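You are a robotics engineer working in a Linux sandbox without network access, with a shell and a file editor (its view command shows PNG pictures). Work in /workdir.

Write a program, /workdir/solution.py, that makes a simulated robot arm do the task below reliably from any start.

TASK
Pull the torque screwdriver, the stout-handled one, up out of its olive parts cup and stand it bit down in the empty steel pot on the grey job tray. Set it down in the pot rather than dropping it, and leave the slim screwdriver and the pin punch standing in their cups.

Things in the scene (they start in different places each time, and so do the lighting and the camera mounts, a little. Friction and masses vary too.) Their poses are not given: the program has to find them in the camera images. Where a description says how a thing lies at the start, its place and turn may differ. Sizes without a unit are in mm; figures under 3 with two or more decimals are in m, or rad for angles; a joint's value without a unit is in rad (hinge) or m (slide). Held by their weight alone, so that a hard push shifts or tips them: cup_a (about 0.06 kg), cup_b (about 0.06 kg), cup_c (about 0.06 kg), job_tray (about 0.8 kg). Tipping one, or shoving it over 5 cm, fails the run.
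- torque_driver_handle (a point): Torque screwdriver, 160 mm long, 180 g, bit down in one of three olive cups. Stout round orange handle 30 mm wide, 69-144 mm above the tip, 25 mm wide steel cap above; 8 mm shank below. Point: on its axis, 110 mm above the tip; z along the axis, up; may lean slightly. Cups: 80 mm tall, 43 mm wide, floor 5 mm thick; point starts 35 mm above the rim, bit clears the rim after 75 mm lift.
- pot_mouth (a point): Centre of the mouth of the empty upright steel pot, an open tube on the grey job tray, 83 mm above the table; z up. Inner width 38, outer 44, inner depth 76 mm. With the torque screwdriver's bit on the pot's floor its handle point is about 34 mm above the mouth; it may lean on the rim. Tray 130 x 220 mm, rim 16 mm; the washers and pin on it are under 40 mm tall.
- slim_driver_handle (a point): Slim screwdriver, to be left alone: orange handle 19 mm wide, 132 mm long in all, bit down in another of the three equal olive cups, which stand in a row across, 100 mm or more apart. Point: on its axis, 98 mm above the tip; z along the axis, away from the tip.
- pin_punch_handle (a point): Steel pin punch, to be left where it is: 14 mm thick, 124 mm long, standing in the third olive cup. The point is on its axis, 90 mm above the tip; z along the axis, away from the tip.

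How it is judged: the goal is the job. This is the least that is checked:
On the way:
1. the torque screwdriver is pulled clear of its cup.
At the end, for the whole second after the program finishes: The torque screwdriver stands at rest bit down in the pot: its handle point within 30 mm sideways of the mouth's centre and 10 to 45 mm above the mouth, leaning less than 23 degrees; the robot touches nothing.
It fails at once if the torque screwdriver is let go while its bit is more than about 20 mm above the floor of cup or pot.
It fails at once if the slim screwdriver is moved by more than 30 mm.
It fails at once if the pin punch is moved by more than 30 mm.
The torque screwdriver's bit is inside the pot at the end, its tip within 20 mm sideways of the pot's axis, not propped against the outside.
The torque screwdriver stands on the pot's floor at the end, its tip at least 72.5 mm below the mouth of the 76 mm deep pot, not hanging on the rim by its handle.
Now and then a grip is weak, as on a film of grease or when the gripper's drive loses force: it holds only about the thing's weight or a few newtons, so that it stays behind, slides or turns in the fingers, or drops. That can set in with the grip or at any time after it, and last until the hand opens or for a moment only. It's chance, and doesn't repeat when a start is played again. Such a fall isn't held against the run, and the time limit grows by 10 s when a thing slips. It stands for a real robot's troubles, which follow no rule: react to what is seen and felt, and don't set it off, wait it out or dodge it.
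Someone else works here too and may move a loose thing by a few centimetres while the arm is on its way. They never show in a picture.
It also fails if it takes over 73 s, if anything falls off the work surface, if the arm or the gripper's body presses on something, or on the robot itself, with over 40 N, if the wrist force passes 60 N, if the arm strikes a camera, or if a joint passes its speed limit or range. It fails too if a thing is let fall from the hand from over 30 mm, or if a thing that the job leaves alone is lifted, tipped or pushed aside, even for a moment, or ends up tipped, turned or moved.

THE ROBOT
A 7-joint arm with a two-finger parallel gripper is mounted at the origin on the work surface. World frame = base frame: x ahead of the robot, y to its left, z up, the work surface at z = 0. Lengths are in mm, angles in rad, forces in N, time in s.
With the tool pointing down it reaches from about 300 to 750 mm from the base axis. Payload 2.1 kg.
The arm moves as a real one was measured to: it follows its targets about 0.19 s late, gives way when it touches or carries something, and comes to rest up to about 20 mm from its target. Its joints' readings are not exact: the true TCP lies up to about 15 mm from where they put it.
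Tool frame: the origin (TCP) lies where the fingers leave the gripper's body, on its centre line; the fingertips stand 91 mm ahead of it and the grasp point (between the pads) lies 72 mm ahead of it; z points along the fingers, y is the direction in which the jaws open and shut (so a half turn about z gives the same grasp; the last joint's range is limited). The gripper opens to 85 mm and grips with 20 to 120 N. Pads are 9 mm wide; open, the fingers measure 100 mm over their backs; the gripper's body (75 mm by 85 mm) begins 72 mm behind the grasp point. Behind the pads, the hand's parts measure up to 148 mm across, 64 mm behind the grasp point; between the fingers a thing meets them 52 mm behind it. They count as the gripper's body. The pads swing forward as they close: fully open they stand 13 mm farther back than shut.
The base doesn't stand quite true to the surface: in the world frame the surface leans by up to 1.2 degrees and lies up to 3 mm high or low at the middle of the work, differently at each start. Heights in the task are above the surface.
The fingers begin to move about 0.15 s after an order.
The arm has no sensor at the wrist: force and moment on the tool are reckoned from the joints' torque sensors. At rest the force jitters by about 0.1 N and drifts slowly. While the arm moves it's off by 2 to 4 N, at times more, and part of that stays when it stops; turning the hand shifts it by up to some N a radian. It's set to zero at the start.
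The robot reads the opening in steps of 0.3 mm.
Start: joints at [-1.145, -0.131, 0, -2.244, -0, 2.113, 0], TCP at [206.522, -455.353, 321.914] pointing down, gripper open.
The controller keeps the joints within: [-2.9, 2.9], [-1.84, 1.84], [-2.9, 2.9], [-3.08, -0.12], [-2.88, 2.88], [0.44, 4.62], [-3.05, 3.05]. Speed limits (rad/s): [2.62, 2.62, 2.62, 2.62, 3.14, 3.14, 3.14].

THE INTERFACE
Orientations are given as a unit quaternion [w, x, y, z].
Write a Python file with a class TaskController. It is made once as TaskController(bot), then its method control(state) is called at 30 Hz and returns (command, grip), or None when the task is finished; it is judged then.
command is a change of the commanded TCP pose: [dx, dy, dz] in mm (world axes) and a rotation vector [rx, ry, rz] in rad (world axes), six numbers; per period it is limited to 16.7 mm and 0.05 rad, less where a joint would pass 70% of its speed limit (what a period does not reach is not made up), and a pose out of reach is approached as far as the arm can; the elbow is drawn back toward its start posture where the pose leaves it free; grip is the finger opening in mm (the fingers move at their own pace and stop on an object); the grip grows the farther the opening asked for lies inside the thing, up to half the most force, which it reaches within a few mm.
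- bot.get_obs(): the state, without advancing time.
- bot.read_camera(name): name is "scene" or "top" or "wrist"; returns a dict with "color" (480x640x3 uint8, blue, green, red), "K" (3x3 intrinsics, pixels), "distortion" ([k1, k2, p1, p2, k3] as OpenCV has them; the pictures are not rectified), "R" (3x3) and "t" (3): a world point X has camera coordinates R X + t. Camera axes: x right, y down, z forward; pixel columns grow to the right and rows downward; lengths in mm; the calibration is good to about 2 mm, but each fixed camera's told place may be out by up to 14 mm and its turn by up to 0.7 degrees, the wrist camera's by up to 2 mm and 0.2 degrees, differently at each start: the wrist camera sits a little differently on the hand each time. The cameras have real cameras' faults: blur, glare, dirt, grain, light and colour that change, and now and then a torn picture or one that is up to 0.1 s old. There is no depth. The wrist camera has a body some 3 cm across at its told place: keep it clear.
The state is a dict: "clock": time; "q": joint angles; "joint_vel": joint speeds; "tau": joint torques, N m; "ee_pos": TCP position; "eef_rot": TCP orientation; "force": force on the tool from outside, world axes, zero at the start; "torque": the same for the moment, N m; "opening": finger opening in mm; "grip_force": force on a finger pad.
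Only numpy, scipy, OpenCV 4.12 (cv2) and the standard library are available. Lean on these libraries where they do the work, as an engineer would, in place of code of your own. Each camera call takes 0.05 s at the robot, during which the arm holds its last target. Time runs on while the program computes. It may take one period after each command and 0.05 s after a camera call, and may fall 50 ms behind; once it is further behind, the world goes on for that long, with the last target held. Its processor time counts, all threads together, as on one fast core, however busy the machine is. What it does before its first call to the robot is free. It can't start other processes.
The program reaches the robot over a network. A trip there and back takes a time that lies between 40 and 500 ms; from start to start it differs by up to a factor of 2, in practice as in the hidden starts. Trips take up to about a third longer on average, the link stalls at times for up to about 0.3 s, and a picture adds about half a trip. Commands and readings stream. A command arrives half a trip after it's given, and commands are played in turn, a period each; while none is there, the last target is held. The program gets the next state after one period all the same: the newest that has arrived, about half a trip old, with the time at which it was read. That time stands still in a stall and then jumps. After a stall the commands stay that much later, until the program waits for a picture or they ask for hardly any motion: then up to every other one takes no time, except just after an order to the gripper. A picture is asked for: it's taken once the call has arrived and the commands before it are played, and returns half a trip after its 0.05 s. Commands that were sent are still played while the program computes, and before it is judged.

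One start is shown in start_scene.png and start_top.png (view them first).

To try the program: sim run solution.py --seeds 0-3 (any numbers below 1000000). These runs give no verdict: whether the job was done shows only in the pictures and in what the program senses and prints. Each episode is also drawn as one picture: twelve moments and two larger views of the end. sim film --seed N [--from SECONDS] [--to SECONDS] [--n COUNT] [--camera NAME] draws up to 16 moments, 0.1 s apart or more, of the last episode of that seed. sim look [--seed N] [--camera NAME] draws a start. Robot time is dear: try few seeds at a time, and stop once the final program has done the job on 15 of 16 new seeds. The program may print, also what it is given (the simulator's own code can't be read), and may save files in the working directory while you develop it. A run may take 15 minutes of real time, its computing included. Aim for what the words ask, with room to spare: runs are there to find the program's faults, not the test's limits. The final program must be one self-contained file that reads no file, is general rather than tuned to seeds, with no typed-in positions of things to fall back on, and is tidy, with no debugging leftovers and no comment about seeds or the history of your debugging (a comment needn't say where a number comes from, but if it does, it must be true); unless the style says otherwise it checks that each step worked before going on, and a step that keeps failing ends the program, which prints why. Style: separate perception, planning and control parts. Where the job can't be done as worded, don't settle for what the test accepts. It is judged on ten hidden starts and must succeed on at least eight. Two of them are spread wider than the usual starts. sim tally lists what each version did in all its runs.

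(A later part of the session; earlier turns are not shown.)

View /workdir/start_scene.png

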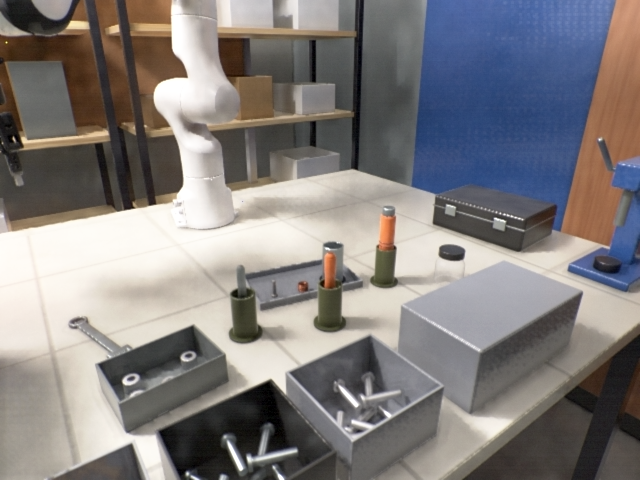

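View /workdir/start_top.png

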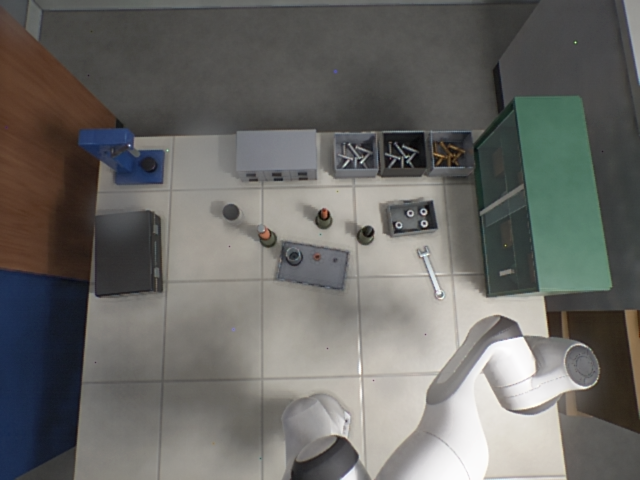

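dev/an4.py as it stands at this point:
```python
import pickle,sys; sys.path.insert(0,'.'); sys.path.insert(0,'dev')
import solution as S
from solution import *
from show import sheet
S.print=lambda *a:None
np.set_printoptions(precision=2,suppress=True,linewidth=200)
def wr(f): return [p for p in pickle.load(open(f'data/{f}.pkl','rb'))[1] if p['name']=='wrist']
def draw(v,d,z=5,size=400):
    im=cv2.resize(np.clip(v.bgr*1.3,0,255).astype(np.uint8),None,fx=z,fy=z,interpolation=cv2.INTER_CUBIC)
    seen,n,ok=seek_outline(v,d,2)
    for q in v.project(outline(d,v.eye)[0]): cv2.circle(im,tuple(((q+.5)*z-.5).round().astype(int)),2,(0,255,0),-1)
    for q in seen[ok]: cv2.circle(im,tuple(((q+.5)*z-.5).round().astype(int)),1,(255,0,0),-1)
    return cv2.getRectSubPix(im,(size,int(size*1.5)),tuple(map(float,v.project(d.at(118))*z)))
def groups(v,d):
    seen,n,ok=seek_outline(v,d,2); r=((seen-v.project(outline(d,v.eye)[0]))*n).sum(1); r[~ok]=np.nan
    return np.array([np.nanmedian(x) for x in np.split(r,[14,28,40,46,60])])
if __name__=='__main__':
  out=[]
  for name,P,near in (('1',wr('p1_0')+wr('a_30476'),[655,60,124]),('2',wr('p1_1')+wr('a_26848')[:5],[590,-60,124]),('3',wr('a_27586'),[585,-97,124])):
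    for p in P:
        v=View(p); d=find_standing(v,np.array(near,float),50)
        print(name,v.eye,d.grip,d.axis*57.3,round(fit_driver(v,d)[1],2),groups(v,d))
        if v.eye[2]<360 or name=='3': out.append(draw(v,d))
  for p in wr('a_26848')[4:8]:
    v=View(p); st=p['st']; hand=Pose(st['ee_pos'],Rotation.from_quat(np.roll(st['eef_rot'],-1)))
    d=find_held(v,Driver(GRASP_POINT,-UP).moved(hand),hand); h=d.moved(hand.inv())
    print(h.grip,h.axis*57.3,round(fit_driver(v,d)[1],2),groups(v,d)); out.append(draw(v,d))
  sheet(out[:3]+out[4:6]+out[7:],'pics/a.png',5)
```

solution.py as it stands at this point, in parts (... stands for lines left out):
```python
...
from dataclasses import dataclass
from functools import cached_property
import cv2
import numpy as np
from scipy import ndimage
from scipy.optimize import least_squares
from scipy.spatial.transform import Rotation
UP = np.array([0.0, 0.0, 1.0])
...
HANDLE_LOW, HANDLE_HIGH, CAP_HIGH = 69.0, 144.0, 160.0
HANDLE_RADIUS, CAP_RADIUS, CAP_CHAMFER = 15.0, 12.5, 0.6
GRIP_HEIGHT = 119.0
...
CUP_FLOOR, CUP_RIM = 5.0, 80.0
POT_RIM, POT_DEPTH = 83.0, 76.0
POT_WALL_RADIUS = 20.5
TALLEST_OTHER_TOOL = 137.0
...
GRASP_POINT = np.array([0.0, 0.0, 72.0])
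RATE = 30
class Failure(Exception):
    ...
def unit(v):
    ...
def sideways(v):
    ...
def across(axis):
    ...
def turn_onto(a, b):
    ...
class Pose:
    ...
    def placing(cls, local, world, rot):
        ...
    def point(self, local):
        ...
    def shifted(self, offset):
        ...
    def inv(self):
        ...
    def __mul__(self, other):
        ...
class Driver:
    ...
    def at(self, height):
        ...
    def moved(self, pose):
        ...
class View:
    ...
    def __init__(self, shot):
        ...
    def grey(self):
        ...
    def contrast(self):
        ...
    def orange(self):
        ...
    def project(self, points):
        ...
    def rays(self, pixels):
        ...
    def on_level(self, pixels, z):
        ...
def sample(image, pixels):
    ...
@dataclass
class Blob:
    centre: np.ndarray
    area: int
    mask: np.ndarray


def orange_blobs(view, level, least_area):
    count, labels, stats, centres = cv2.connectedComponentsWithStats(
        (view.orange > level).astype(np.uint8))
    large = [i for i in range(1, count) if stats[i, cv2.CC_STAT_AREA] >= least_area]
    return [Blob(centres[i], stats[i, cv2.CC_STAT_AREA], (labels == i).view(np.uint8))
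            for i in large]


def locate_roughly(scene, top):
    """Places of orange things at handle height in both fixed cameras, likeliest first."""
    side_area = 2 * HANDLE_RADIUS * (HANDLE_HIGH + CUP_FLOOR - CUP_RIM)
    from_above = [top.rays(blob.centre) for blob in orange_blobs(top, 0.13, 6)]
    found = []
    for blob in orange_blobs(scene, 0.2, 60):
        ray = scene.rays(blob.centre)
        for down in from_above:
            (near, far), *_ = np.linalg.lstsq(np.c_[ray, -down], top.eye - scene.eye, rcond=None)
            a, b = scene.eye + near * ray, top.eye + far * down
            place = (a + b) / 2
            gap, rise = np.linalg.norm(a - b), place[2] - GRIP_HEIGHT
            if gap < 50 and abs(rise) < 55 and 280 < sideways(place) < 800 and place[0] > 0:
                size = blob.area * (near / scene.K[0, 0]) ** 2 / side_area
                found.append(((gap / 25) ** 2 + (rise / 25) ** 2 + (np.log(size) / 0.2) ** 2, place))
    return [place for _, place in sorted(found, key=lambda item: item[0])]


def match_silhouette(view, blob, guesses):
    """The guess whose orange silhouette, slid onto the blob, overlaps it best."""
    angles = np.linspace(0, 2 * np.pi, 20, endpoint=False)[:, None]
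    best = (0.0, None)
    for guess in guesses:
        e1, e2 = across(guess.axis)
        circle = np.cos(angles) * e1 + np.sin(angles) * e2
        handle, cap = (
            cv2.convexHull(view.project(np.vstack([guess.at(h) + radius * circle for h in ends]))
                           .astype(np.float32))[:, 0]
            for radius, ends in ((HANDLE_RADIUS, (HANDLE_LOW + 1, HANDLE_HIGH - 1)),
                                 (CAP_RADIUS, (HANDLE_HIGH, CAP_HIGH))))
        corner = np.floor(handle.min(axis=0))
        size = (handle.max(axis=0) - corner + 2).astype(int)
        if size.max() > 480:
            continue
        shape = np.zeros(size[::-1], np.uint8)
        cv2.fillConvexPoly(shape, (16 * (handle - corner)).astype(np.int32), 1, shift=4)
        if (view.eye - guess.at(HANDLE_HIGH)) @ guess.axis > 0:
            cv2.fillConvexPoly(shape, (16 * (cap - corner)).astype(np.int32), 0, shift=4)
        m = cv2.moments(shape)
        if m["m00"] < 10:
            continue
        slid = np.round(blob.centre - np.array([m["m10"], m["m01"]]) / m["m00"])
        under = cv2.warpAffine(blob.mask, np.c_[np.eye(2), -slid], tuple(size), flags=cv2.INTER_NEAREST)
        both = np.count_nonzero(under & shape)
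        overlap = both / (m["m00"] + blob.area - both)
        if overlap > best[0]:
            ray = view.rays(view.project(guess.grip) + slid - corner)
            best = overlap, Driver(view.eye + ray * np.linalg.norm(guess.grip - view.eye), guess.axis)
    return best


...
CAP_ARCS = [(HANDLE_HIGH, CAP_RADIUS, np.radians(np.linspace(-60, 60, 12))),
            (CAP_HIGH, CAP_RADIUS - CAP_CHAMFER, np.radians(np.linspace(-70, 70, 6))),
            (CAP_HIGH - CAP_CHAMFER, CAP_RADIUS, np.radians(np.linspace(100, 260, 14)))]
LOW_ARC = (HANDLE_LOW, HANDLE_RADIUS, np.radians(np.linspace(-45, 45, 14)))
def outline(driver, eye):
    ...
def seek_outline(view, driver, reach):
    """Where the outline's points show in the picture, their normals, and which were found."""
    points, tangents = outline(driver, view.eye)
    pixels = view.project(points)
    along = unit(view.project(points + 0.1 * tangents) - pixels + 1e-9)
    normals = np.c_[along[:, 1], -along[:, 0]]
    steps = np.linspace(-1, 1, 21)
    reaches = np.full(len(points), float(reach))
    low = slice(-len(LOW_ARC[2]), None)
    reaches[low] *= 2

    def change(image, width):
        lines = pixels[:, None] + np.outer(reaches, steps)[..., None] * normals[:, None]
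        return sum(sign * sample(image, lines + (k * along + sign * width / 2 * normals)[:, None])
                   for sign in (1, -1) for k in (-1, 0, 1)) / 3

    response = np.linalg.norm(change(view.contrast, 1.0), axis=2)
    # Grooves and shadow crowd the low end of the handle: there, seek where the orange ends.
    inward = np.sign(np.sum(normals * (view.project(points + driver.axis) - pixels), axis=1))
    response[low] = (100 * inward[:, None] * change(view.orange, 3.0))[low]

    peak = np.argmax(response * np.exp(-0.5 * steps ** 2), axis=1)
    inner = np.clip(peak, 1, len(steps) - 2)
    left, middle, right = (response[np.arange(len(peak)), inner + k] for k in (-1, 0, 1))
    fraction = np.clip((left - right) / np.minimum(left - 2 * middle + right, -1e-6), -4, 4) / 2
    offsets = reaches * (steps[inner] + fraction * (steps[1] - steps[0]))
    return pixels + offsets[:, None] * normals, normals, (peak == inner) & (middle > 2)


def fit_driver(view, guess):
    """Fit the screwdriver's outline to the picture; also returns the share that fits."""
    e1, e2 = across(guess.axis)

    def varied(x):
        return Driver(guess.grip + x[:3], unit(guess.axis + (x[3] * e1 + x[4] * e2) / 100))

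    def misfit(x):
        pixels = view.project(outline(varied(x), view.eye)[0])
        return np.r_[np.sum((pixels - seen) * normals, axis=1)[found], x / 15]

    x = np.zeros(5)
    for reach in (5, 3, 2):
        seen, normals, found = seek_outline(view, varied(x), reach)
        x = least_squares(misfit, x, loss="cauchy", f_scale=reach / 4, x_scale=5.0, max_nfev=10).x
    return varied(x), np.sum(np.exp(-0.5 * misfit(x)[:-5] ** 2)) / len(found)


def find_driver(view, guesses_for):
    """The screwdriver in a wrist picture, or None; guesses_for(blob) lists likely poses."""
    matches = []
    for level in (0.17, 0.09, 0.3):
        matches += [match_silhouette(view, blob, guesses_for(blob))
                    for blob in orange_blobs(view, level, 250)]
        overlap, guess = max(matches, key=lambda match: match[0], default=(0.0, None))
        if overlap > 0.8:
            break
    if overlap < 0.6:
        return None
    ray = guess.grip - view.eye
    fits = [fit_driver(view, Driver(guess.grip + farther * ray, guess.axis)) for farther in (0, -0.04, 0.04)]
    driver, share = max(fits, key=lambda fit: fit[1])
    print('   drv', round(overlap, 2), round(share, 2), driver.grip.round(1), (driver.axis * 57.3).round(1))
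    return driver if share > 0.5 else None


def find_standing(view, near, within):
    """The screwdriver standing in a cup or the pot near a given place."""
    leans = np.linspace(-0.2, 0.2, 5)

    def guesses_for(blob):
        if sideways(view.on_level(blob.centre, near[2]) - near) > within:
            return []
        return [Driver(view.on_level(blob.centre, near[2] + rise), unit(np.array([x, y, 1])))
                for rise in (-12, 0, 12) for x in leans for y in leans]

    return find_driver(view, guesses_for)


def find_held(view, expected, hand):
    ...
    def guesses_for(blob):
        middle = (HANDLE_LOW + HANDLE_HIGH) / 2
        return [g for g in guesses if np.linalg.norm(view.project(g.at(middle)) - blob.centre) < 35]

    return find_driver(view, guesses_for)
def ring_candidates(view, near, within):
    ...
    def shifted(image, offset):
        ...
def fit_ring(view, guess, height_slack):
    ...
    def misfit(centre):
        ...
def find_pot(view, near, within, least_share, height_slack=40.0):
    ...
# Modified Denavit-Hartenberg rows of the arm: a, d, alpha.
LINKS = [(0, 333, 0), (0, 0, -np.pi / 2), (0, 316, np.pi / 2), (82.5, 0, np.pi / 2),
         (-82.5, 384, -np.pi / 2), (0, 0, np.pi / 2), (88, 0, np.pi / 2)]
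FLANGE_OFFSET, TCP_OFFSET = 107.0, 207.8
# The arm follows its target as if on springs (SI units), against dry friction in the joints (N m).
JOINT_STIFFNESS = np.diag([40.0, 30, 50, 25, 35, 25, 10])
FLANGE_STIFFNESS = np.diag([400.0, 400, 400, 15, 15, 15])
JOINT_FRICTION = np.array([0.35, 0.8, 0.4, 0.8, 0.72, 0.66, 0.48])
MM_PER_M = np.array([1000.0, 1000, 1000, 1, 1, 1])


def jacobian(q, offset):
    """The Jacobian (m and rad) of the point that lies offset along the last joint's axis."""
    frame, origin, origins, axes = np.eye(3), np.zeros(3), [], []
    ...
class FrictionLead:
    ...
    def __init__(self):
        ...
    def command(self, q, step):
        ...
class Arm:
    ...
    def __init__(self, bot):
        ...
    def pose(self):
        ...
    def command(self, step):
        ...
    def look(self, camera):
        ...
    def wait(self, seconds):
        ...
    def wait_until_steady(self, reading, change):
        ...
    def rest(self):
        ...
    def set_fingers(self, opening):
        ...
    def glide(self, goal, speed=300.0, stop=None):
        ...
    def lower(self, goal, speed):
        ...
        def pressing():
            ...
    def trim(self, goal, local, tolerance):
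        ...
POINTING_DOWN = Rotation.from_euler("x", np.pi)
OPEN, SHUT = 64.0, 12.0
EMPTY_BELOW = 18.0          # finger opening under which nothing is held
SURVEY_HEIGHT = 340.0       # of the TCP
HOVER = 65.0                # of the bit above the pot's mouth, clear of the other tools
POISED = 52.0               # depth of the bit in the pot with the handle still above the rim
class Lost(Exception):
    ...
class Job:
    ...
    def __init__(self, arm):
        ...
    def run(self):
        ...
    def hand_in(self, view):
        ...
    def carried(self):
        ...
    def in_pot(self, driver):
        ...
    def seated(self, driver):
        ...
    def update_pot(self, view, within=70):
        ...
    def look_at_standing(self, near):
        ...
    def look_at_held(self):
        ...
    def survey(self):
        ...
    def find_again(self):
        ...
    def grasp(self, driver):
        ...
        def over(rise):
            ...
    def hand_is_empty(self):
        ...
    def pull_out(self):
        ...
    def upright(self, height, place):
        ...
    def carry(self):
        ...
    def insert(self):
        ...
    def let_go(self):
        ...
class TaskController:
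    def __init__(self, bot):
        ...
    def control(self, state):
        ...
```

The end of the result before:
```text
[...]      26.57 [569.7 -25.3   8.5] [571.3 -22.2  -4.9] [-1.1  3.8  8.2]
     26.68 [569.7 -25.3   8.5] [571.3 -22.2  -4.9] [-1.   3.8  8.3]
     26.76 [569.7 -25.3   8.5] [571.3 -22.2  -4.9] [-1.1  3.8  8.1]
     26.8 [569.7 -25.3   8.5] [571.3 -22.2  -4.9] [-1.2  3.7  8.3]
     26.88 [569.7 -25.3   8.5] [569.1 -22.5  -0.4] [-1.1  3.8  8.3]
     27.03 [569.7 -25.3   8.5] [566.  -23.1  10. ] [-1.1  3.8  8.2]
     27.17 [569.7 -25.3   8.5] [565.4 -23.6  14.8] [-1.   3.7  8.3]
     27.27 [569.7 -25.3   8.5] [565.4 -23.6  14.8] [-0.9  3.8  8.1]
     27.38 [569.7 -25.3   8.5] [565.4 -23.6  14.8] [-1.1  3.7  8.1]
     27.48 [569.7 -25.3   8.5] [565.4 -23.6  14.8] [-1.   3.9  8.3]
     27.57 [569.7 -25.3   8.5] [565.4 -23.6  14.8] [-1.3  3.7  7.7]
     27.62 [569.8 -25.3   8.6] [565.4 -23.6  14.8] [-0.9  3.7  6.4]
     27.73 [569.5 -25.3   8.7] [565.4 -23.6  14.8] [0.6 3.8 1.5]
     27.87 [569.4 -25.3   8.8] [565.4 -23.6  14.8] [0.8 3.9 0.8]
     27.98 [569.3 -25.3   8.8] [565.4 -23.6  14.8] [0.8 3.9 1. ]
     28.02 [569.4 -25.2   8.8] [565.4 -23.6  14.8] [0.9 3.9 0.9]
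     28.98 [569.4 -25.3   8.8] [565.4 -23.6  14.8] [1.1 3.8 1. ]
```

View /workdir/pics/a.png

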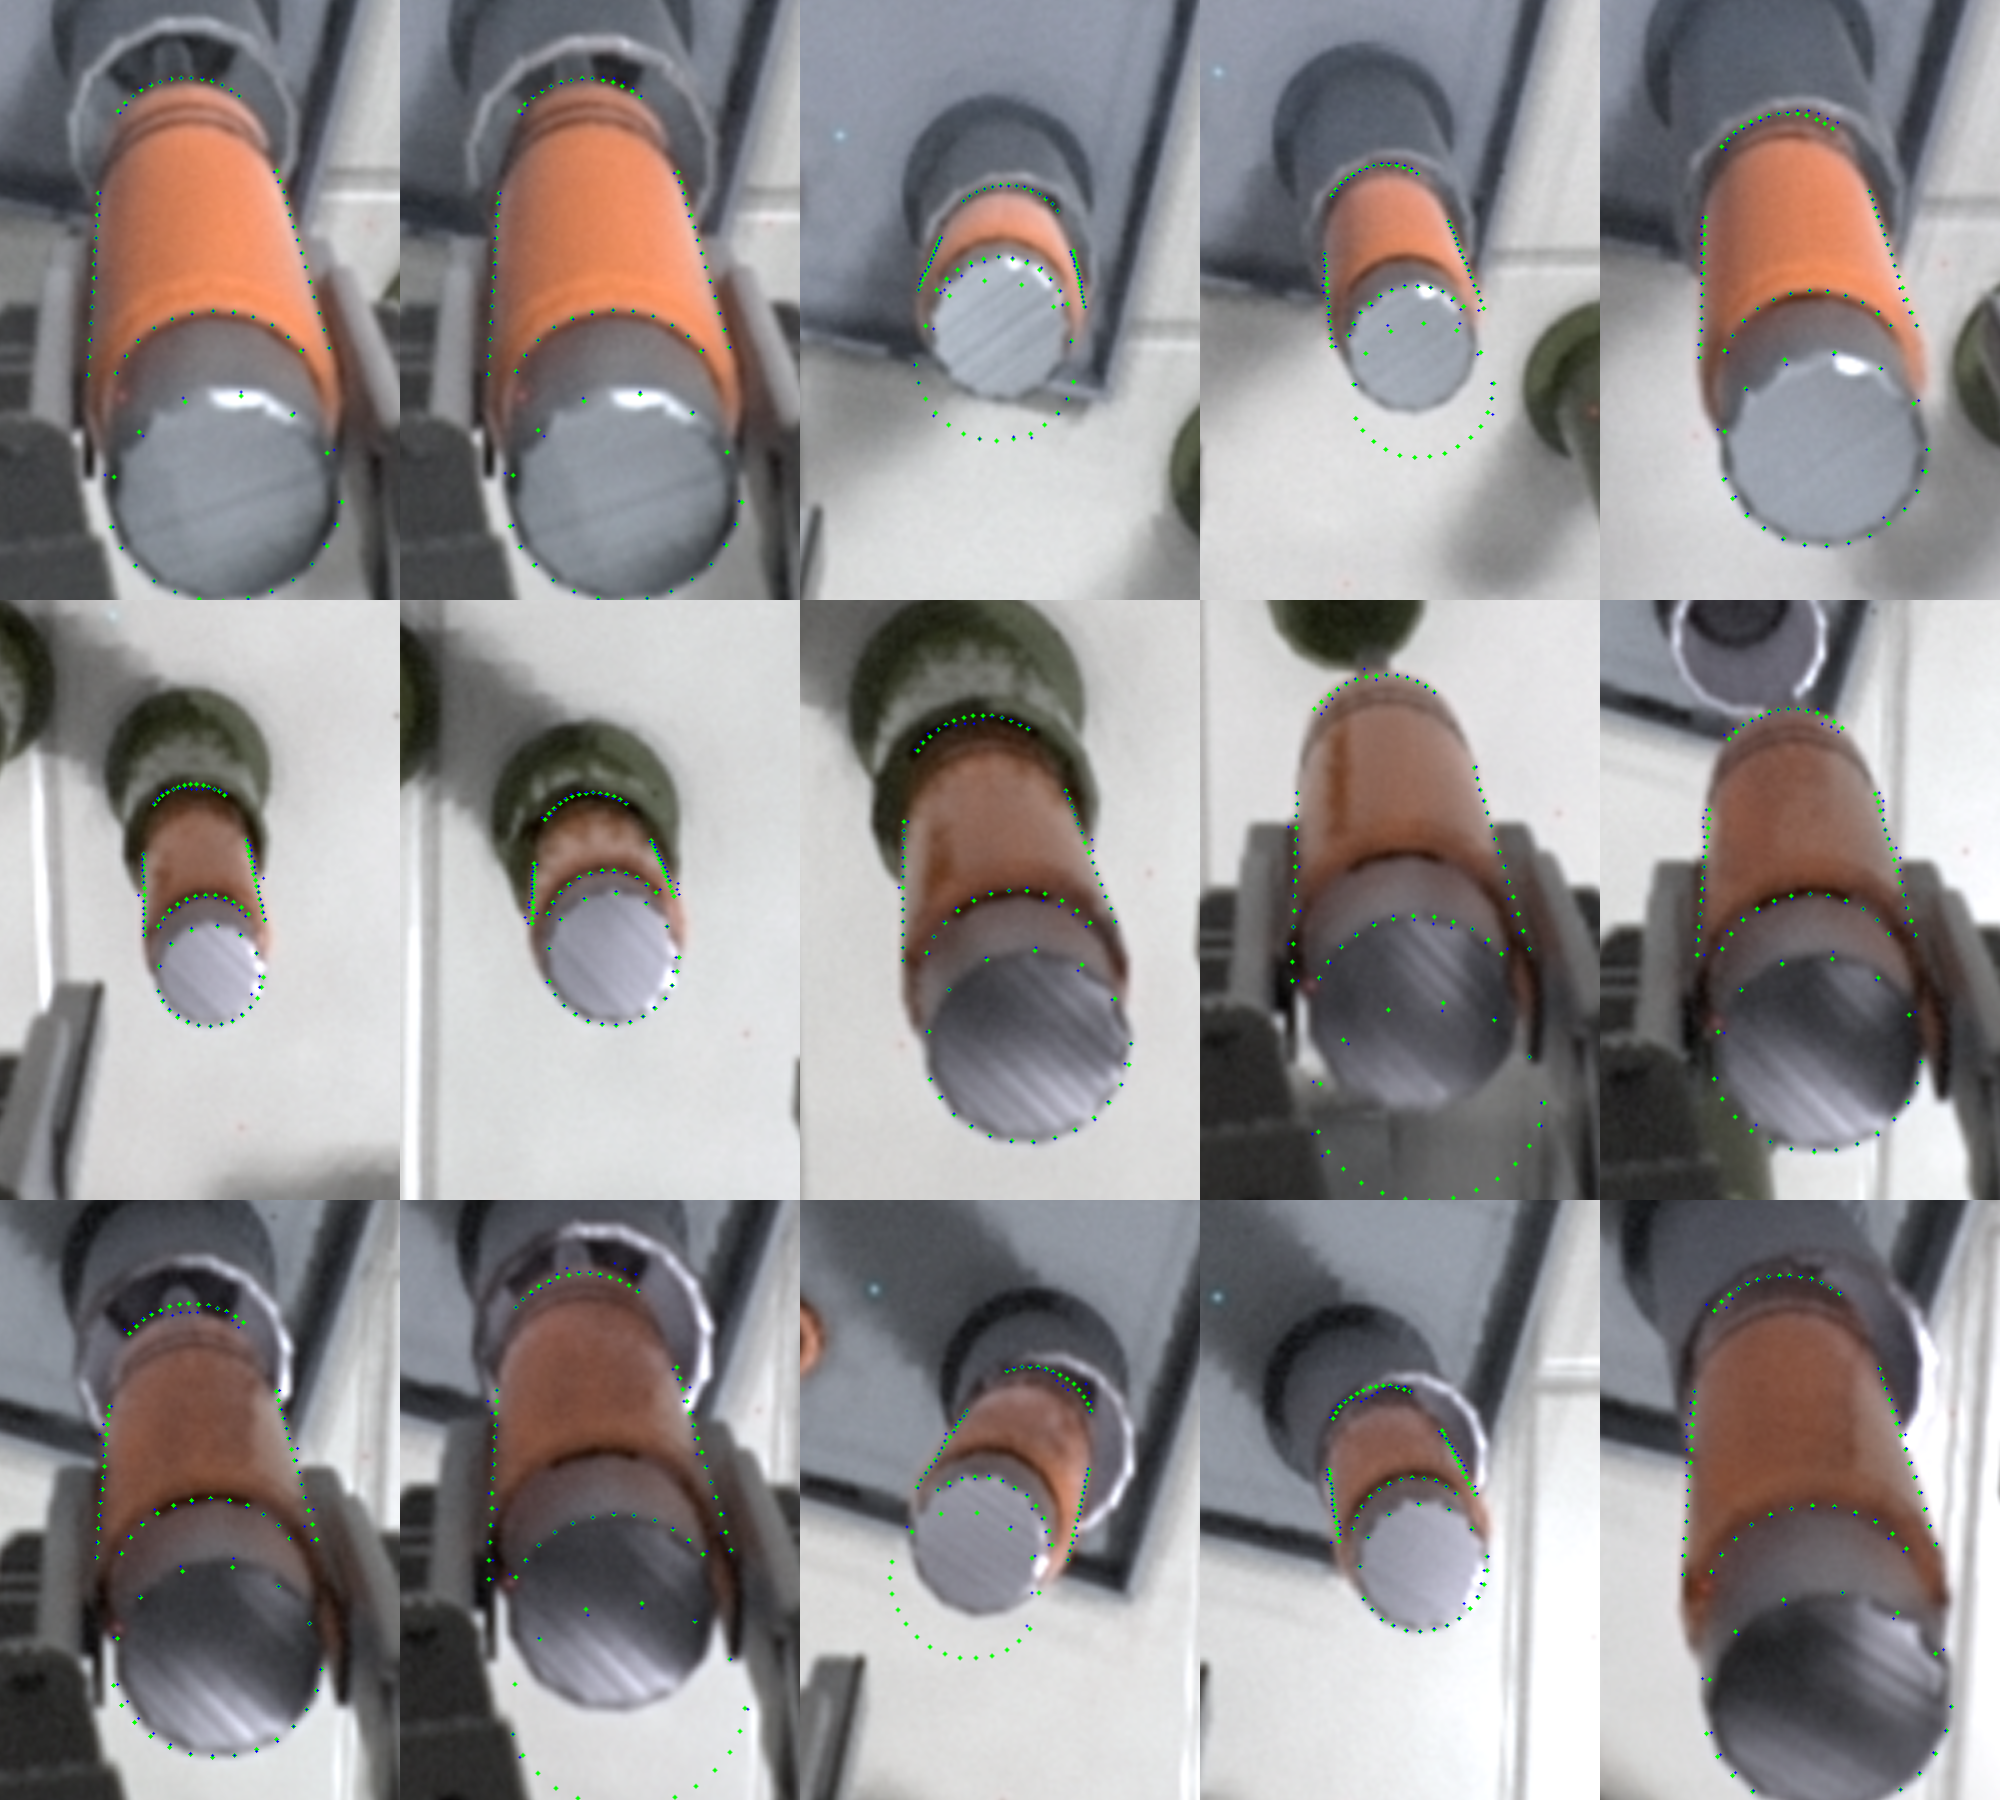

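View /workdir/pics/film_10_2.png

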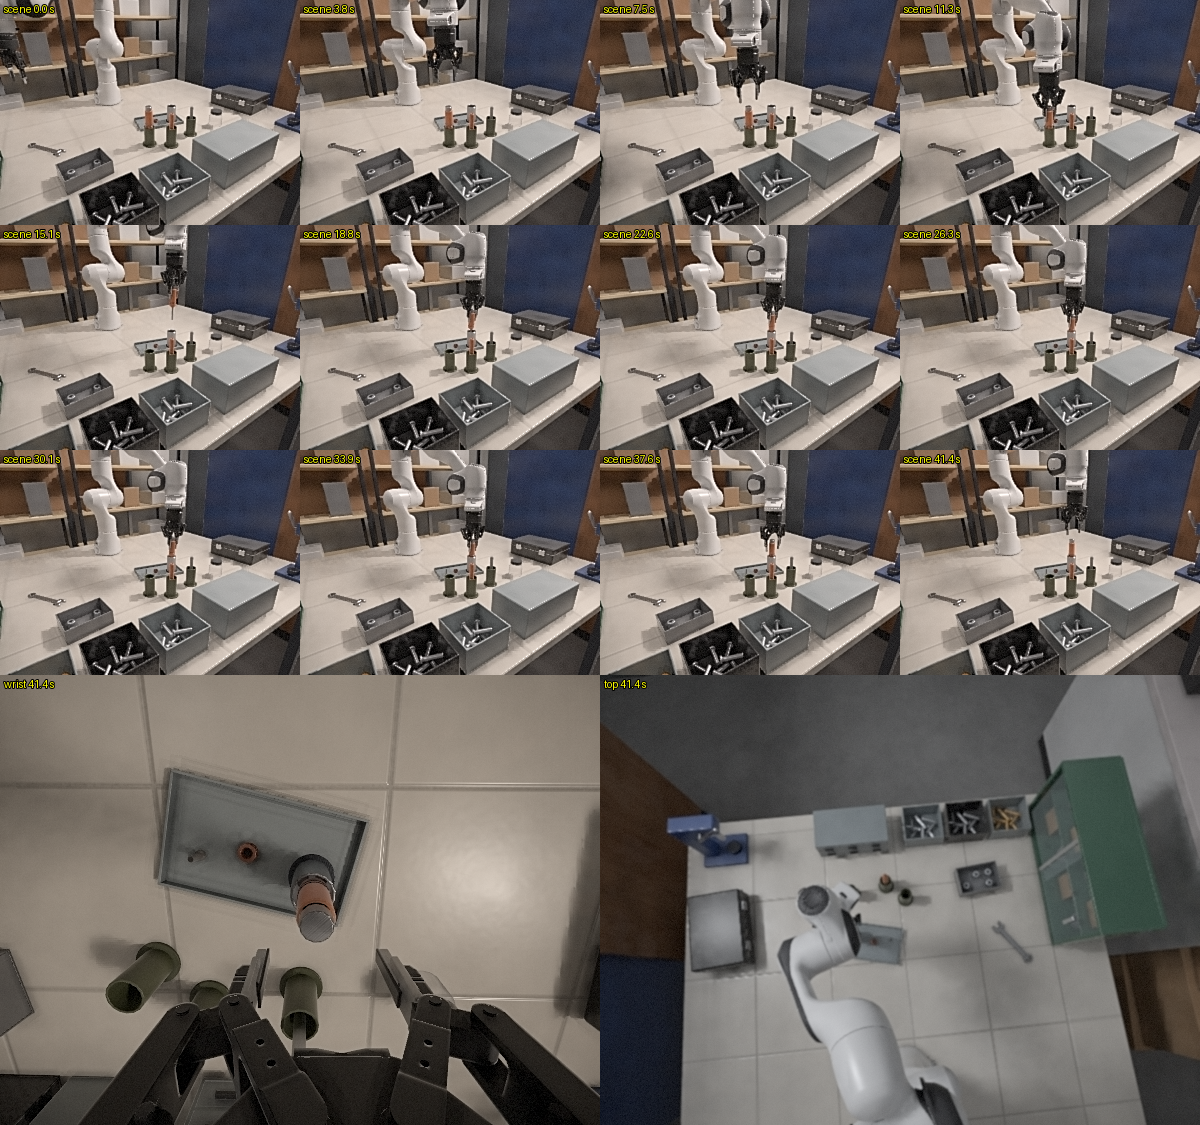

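```bash
cd /workdir; python3 - <<'E'
s=open('solution.py').read()
a=s.index("def orange_blobs("); b=s.index("def locate_roughly(")
s=s[:a]+'''def blobs_of(mask, least_area):
    count, labels, stats, centres = cv2.connectedComponentsWithStats(mask.view(np.uint8))
    large = [i for i in range(1, count) if stats[i, cv2.CC_STAT_AREA] >= least_area]
    return [Blob(centres[i], stats[i, cv2.CC_STAT_AREA], labels == i) for i in large]


def orange_blobs(view, least_area):
    """Orange patches, each cut at a share of its own colour: glare pales some, and steel mirrors them."""
    levels = np.ones_like(view.orange)
    for faint in blobs_of(view.orange > 0.1, least_area):
        levels[faint.mask] = 0.6 * np.percentile(view.orange[faint.mask], 80)
    return blobs_of(view.orange > levels, least_area)


'''+s[b:]
s=s.replace("orange_blobs(top, 0.13, 6)","blobs_of(top.orange > 0.13, 6)").replace("orange_blobs(scene, 0.2, 60)","blobs_of(scene.orange > 0.2, 60)")
s=s.replace("cv2.warpAffine(blob.mask, np.c_[np.eye(2), -slid], tuple(size), flags=cv2.INTER_NEAREST)","cv2.warpAffine(blob.mask.view(np.uint8), np.c_[np.eye(2), -slid], tuple(size),\n                               flags=cv2.INTER_NEAREST)")
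s=s.replace('''their normals, and which were found."""''','''their normals, and how clearly (0 to 1)."""''')
s=s.replace("return pixels + offsets[:, None] * normals, normals, (peak == inner) & (middle > 2)","return pixels + offsets[:, None] * normals, normals, (peak == inner) * np.clip((middle - 1) / 5, 0, 1)")
a=s.index("def fit_driver("); b=s.index("def find_standing(")
s=s[:a]+'''def fit_driver(view, guess):
    """Fit the screwdriver's outline to the picture; also returns the share that fits."""
    e1, e2 = across(guess.axis)

    def varied(x):
        return Driver(guess.grip + x[:3], unit(guess.axis + (x[3] * e1 + x[4] * e2) / 100))

    def gaps(x):
        return np.sum((view.project(outline(varied(x), view.eye)[0]) - seen) * normals, axis=1)

    x = np.zeros(5)
    for reach in (5, 3, 2):
        seen, normals, clarity = seek_outline(view, varied(x), reach)
        x = least_squares(lambda x: np.r_[clarity * gaps(x), x / 15], x, loss="cauchy",
                          f_scale=reach / 4, x_scale=5.0, max_nfev=6).x
    return varied(x), np.mean(clarity * np.exp(-0.5 * gaps(x) ** 2))


def find_driver(view, guesses_for, last_seen=()):
    """The screwdriver in a wrist picture, or None; guesses_for(blob) lists likely poses."""
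    matches = [(*match_silhouette(view, blob, guesses_for(blob)), blob) for blob in orange_blobs(view, 200)]
    overlap, guess, blob = max(matches, key=lambda match: match[0], default=(0.0, None, None))
    if overlap < 0.55:
        return None
    ray = guess.grip - view.eye
    starts = [Driver(guess.grip + farther * ray, guess.axis) for farther in (0, -0.04, 0.04)]
    fits = [fit_driver(view, start) for start in [*starts, *last_seen]]
    driver, share = max(fits, key=lambda fit: fit[1] + match_silhouette(view, blob, [fit[0]])[0])
    print('   drv', round(overlap, 2), round(share, 2), driver.grip.round(1), (driver.axis * 57.3).round(1))
    return driver if share > 0.5 else None


'''+s[b:]
s=s.replace("- blob.centre) < 35]\n\n    return find_driver(view, guesses_for)","- blob.centre) < 35]\n\n    return find_driver(view, guesses_for, [expected])")
s=s.replace("[0.35, 0.8, 0.4, 0.8, 0.72, 0.66, 0.48]","[0.15, 0.8, 0.15, 0.8, 0.62, 0.66, 0.48]")
open('solution.py','w').write(s)
E
sed -i 's/seen\[ok\]/seen[ok>.3]/; s/r\[~ok\]/r[ok<.3]/' dev/an4.py
cat > dev/reg.py <<'E'
import sys,time; sys.path.insert(0,'dev')
from an4 import *
import warnings; warnings.simplefilter('ignore')
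out=[]
last=[None]
S.print=lambda *a: last.__setitem__(0,a)
for f in sys.argv[1:]:
  for i,p in enumerate(wr(f)):
    t=time.time();v=View(p); st=p['st']; hand=Pose(st['ee_pos'],Rotation.from_quat(np.roll(st['eef_rot'],-1))); last[0]=None
    held=st['opening']<40 and not f.startswith('p1')
    d=find_held(v,Driver(GRASP_POINT,-UP).moved(hand),hand) if held else find_standing(v,np.r_[st['ee_pos'][:2],125],300); t=time.time()-t
    if d is None: print(f,i,'none',last[0]); continue
    h=d.moved(hand.inv())
    print(f,i,round(st['clock'],1),'%.2f %.2f'%last[0][1:3],d.grip,d.axis*57.3,*((h.grip,h.at(0)) if held else ()),round(t,2))
    im=cv2.resize(draw(v,d,4),None,fx=.5,fy=.5,interpolation=cv2.INTER_AREA); cv2.putText(im,f'{f[-3:]}:{i}',(3,15),0,.5,(0,0,255)); out.append(im)
sheet(out,'pics/a.png',10)
E
python3 dev/reg.py b_30476 b_27586 b_26848 p1_0 p1_1
```

View /workdir/pics/a.png

```text
b_30476 0 5.6 0.78 0.95 [653.5   57.46 126.28] [ 0.87  0.65 57.29] 0.13
b_30476 1 8.7 0.78 0.93 [651.92  58.39 124.74] [ 1.08  1.38 57.27] 0.12
b_30476 2 11.5 0.89 0.86 [652.4   60.48 122.73] [ 1.36  1.38 57.27] 0.12
b_30476 3 16.7 0.83 0.87 [656.33  66.3  231.84] [-0.36  0.53 57.3 ] [-0.69  0.95 69.16] [  3.02  -0.2  188.09] 0.11
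b_30476 4 19.9 0.81 0.85 [568.32 -23.6  261.73] [ 1.59 -1.07 57.27] [-0.98  1.1  71.06] [  0.9    0.07 190.05] 0.11
b_30476 5 23.5 0.82 0.90 [566.81 -24.31 149.03] [ 0.27  0.08 57.3 ] [-1.82  0.88 69.52] [ -0.63  -0.62 188.5 ] 0.1
b_30476 6 28.7 0.82 0.90 [568.44 -24.53 129.42] [-0.39  0.02 57.3 ] [-1.8   0.89 69.35] [ -0.12  -0.65 188.33] 0.11
b_30476 7 none None
b_30476 8 35.7 0.71 0.92 [559.02 -28.49 130.33] [-8.   -1.98 56.7 ] 0.11
b_30476 9 38.4 0.78 0.85 [558.56 -26.31 130.26] [-7.98 -2.15 56.7 ] 0.13
b_30476 10 41.4 0.83 0.85 [559.18 -26.99 129.94] [-7.51 -1.74 56.78] [-0.68  0.73 86.88] [  4.87  -1.62 205.73] 0.12
b_30476 11 50.1 0.81 0.90 [565.58 -25.18 129.07] [ 1.11  0.49 57.29] [-0.96  0.71 87.7 ] [  1.86  -0.87 206.66] 0.12
b_30476 12 54.1 0.70 0.87 [565.9  -30.61 128.35] [ 0.71 -2.38 57.25] 0.14
b_30476 13 56.5 0.69 0.85 [566.03 -31.35 127.31] [ 0.01 -1.87 57.27] 0.13
b_30476 14 59.1 0.79 0.86 [564.88 -29.43 129.07] [ 0.51 -1.8  57.27] 0.13
b_30476 15 62.5 0.86 0.86 [564.95 -29.   129.64] [ 0.32 -1.99 57.26] 0.14
b_30476 16 64.3 0.83 0.87 [564.8  -29.75 129.39] [ 0.28 -2.31 57.25] [ 0.12  0.82 72.12] [  0.26  -0.1  191.12] 0.12
b_30476 17 69.7 0.86 0.92 [565.21 -25.48 129.6 ] [ 0.07  0.21 57.3 ] [-0.07  0.88 72.22] [ -0.84   0.2  191.22] 0.12
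b_27586 0 5.7 0.79 0.86 [585.03 -97.7  119.54] [ 0.1   1.13 57.29] 0.12
b_27586 1 8.9 0.71 0.86 [583.48 -95.93 118.57] [ 0.07  1.16 57.29] 0.12
b_27586 2 11.9 0.76 0.82 [582.54 -94.15 123.64] [-0.27  0.78 57.29] 0.12
b_27586 3 19.9 0.74 0.73 [593.08 -89.82 226.12] [-1.38 -0.31 57.28] [ 3.75 -1.54 86.83] [ 10.72  -5.6  205.56] 0.11
b_27586 4 23.9 0.74 0.72 [446.09 119.61 242.89] [-0.85 -2.59 57.24] [ 2.79 -0.66 86.01] [  8.67  -3.88 204.82] 0.11
b_27586 5 27.9 0.78 0.69 [443.73 121.39 145.77] [ 0.96 -0.91 57.28] [ 1.1  -0.7  84.66] [  4.62  -4.15 203.56] 0.12
b_27586 6 33.5 0.79 0.72 [446.51 119.91 123.8 ] [-1.18 -1.23 57.27] [ 1.91 -0.81 84.09] [  9.29  -4.82 202.79] 0.12
b_27586 7 35.8 0.79 0.75 [447.89 120.36 134.87] [ 1.05 -0.47 57.29] [ 2.03 -0.84 86.26] [  5.02  -3.32 205.2 ] 0.11
b_27586 8 41.4 0.80 0.72 [444.83 122.95 123.36] [-1.23 -1.23 57.27] [ 2.12 -0.91 84.54] [  9.41  -4.84 203.25] 0.11
b_27586 9 45.9 0.80 0.84 [441.11 112.77 121.94] [-1.97 -6.73 56.87] 0.12
b_27586 10 48.8 0.80 0.83 [444.11 113.57 114.5 ] [-2.1  -6.67 56.87] 0.1
b_27586 11 52.2 0.82 0.79 [439.49 113.69 125.33] [-3.35 -6.55 56.83] 0.1
b_27586 12 54.6 0.82 0.81 [439.42 113.65 125.84] [-3.29 -6.57 56.83] 0.1
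b_27586 13 56.8 0.82 0.85 [440.79 115.31 124.41] [-2.84 -6.6  56.85] [ 1.29 -0.34 74.94] [  0.12  -0.22 193.93] 0.12
b_27586 14 64.0 0.83 0.79 [446.17 123.   125.41] [-0.45 -0.22 57.3 ] [ 0.87 -0.36 74.37] [  0.08  -0.46 193.37] 0.11
b_27586 15 68.8 0.75 0.75 [441.55 127.04 117.  ] [-3.18  1.81 57.18] 0.11
b_27586 16 71.3 0.71 0.84 [442.62 125.66 117.59] [-3.93  1.94 57.13] 0.1
b_26848 0 4.4 0.77 0.86 [591.8  -62.07 121.07] [-0.91 -0.12 57.29] 0.12
b_26848 1 6.9 0.83 0.83 [589.36 -60.3  124.49] [-1.28 -0.18 57.29] 0.12
b_26848 2 9.3 0.84 0.82 [588.13 -58.87 126.83] [-1.19  0.06 57.29] 0.11
b_26848 3 13.0 0.89 0.80 [587.99 -56.18 233.45] [-0.63 -0.23 57.3 ] [ 1.   -1.07 74.2 ] [ -0.    -2.29 193.18] 0.11
b_26848 4 16.4 0.83 0.84 [470.35 150.72 265.25] [-0.89 -0.92 57.29] [ 0.34 -0.49 74.07] [  0.41  -1.56 193.07] 0.1
b_26848 5 19.9 0.87 0.82 [474.07 143.52 149.78] [ 0.34 -0.03 57.3 ] [ 0.04 -0.72 74.12] [ -0.97  -2.04 193.11] 0.1
b_26848 6 27.6 0.85 0.82 [475.26 146.19 130.46] [-0.14 -0.54 57.3 ] [-0.05 -0.65 73.48] [ -0.71  -2.89 192.46] 0.11
b_26848 7 29.4 0.86 0.82 [477.01 146.07 142.34] [ 0.34 -0.16 57.3 ] [ 0.29 -0.72 74.33] [ -1.06  -2.37 193.31] 0.11
b_26848 8 36.1 0.85 0.79 [472.55 149.2  130.14] [-0.79 -0.16 57.29] [ 0.29 -0.74 73.91] [  0.71  -2.18 192.9 ] 0.11
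b_26848 9 39.7 0.87 0.85 [472.62 148.06 131.97] [-3.51 -0.19 57.19] 0.1
p1_0 0 5.2 0.70 0.72 [658.75  58.18 118.96] [ 0.8   1.75 57.27] 0.12
p1_0 1 8.0 0.81 0.94 [663.36  55.94 114.45] [ 2.14  0.37 57.26] 0.11
p1_0 2 10.6 0.85 0.74 [663.02  57.9  115.9 ] [ 2.62  0.55 57.24] 0.12
p1_0 3 13.1 0.81 0.85 [653.02  58.67 125.59] [ 0.6   1.06 57.29] 0.12
p1_0 4 20.8 0.85 0.90 [654.96  61.59 120.22] [ 0.49  1.19 57.29] 0.12
p1_1 0 4.7 0.80 0.93 [592.25 -63.1  122.68] [-0.75  0.07 57.3 ] 0.11
p1_1 1 7.3 0.84 0.92 [592.71 -63.65 124.41] [-0.78 -1.22 57.28] 0.1
p1_1 2 9.8 0.87 0.92 [590.69 -61.23 127.02] [-1.28 -0.66 57.28] 0.1
p1_1 3 12.1 0.74 0.83 [592.32 -62.55 118.07] [ 0.58 -1.82 57.27] 0.12
p1_1 4 19.8 0.82 0.85 [591.54 -59.13 118.78] [-0.24  0.37 57.3 ] 0.12
```

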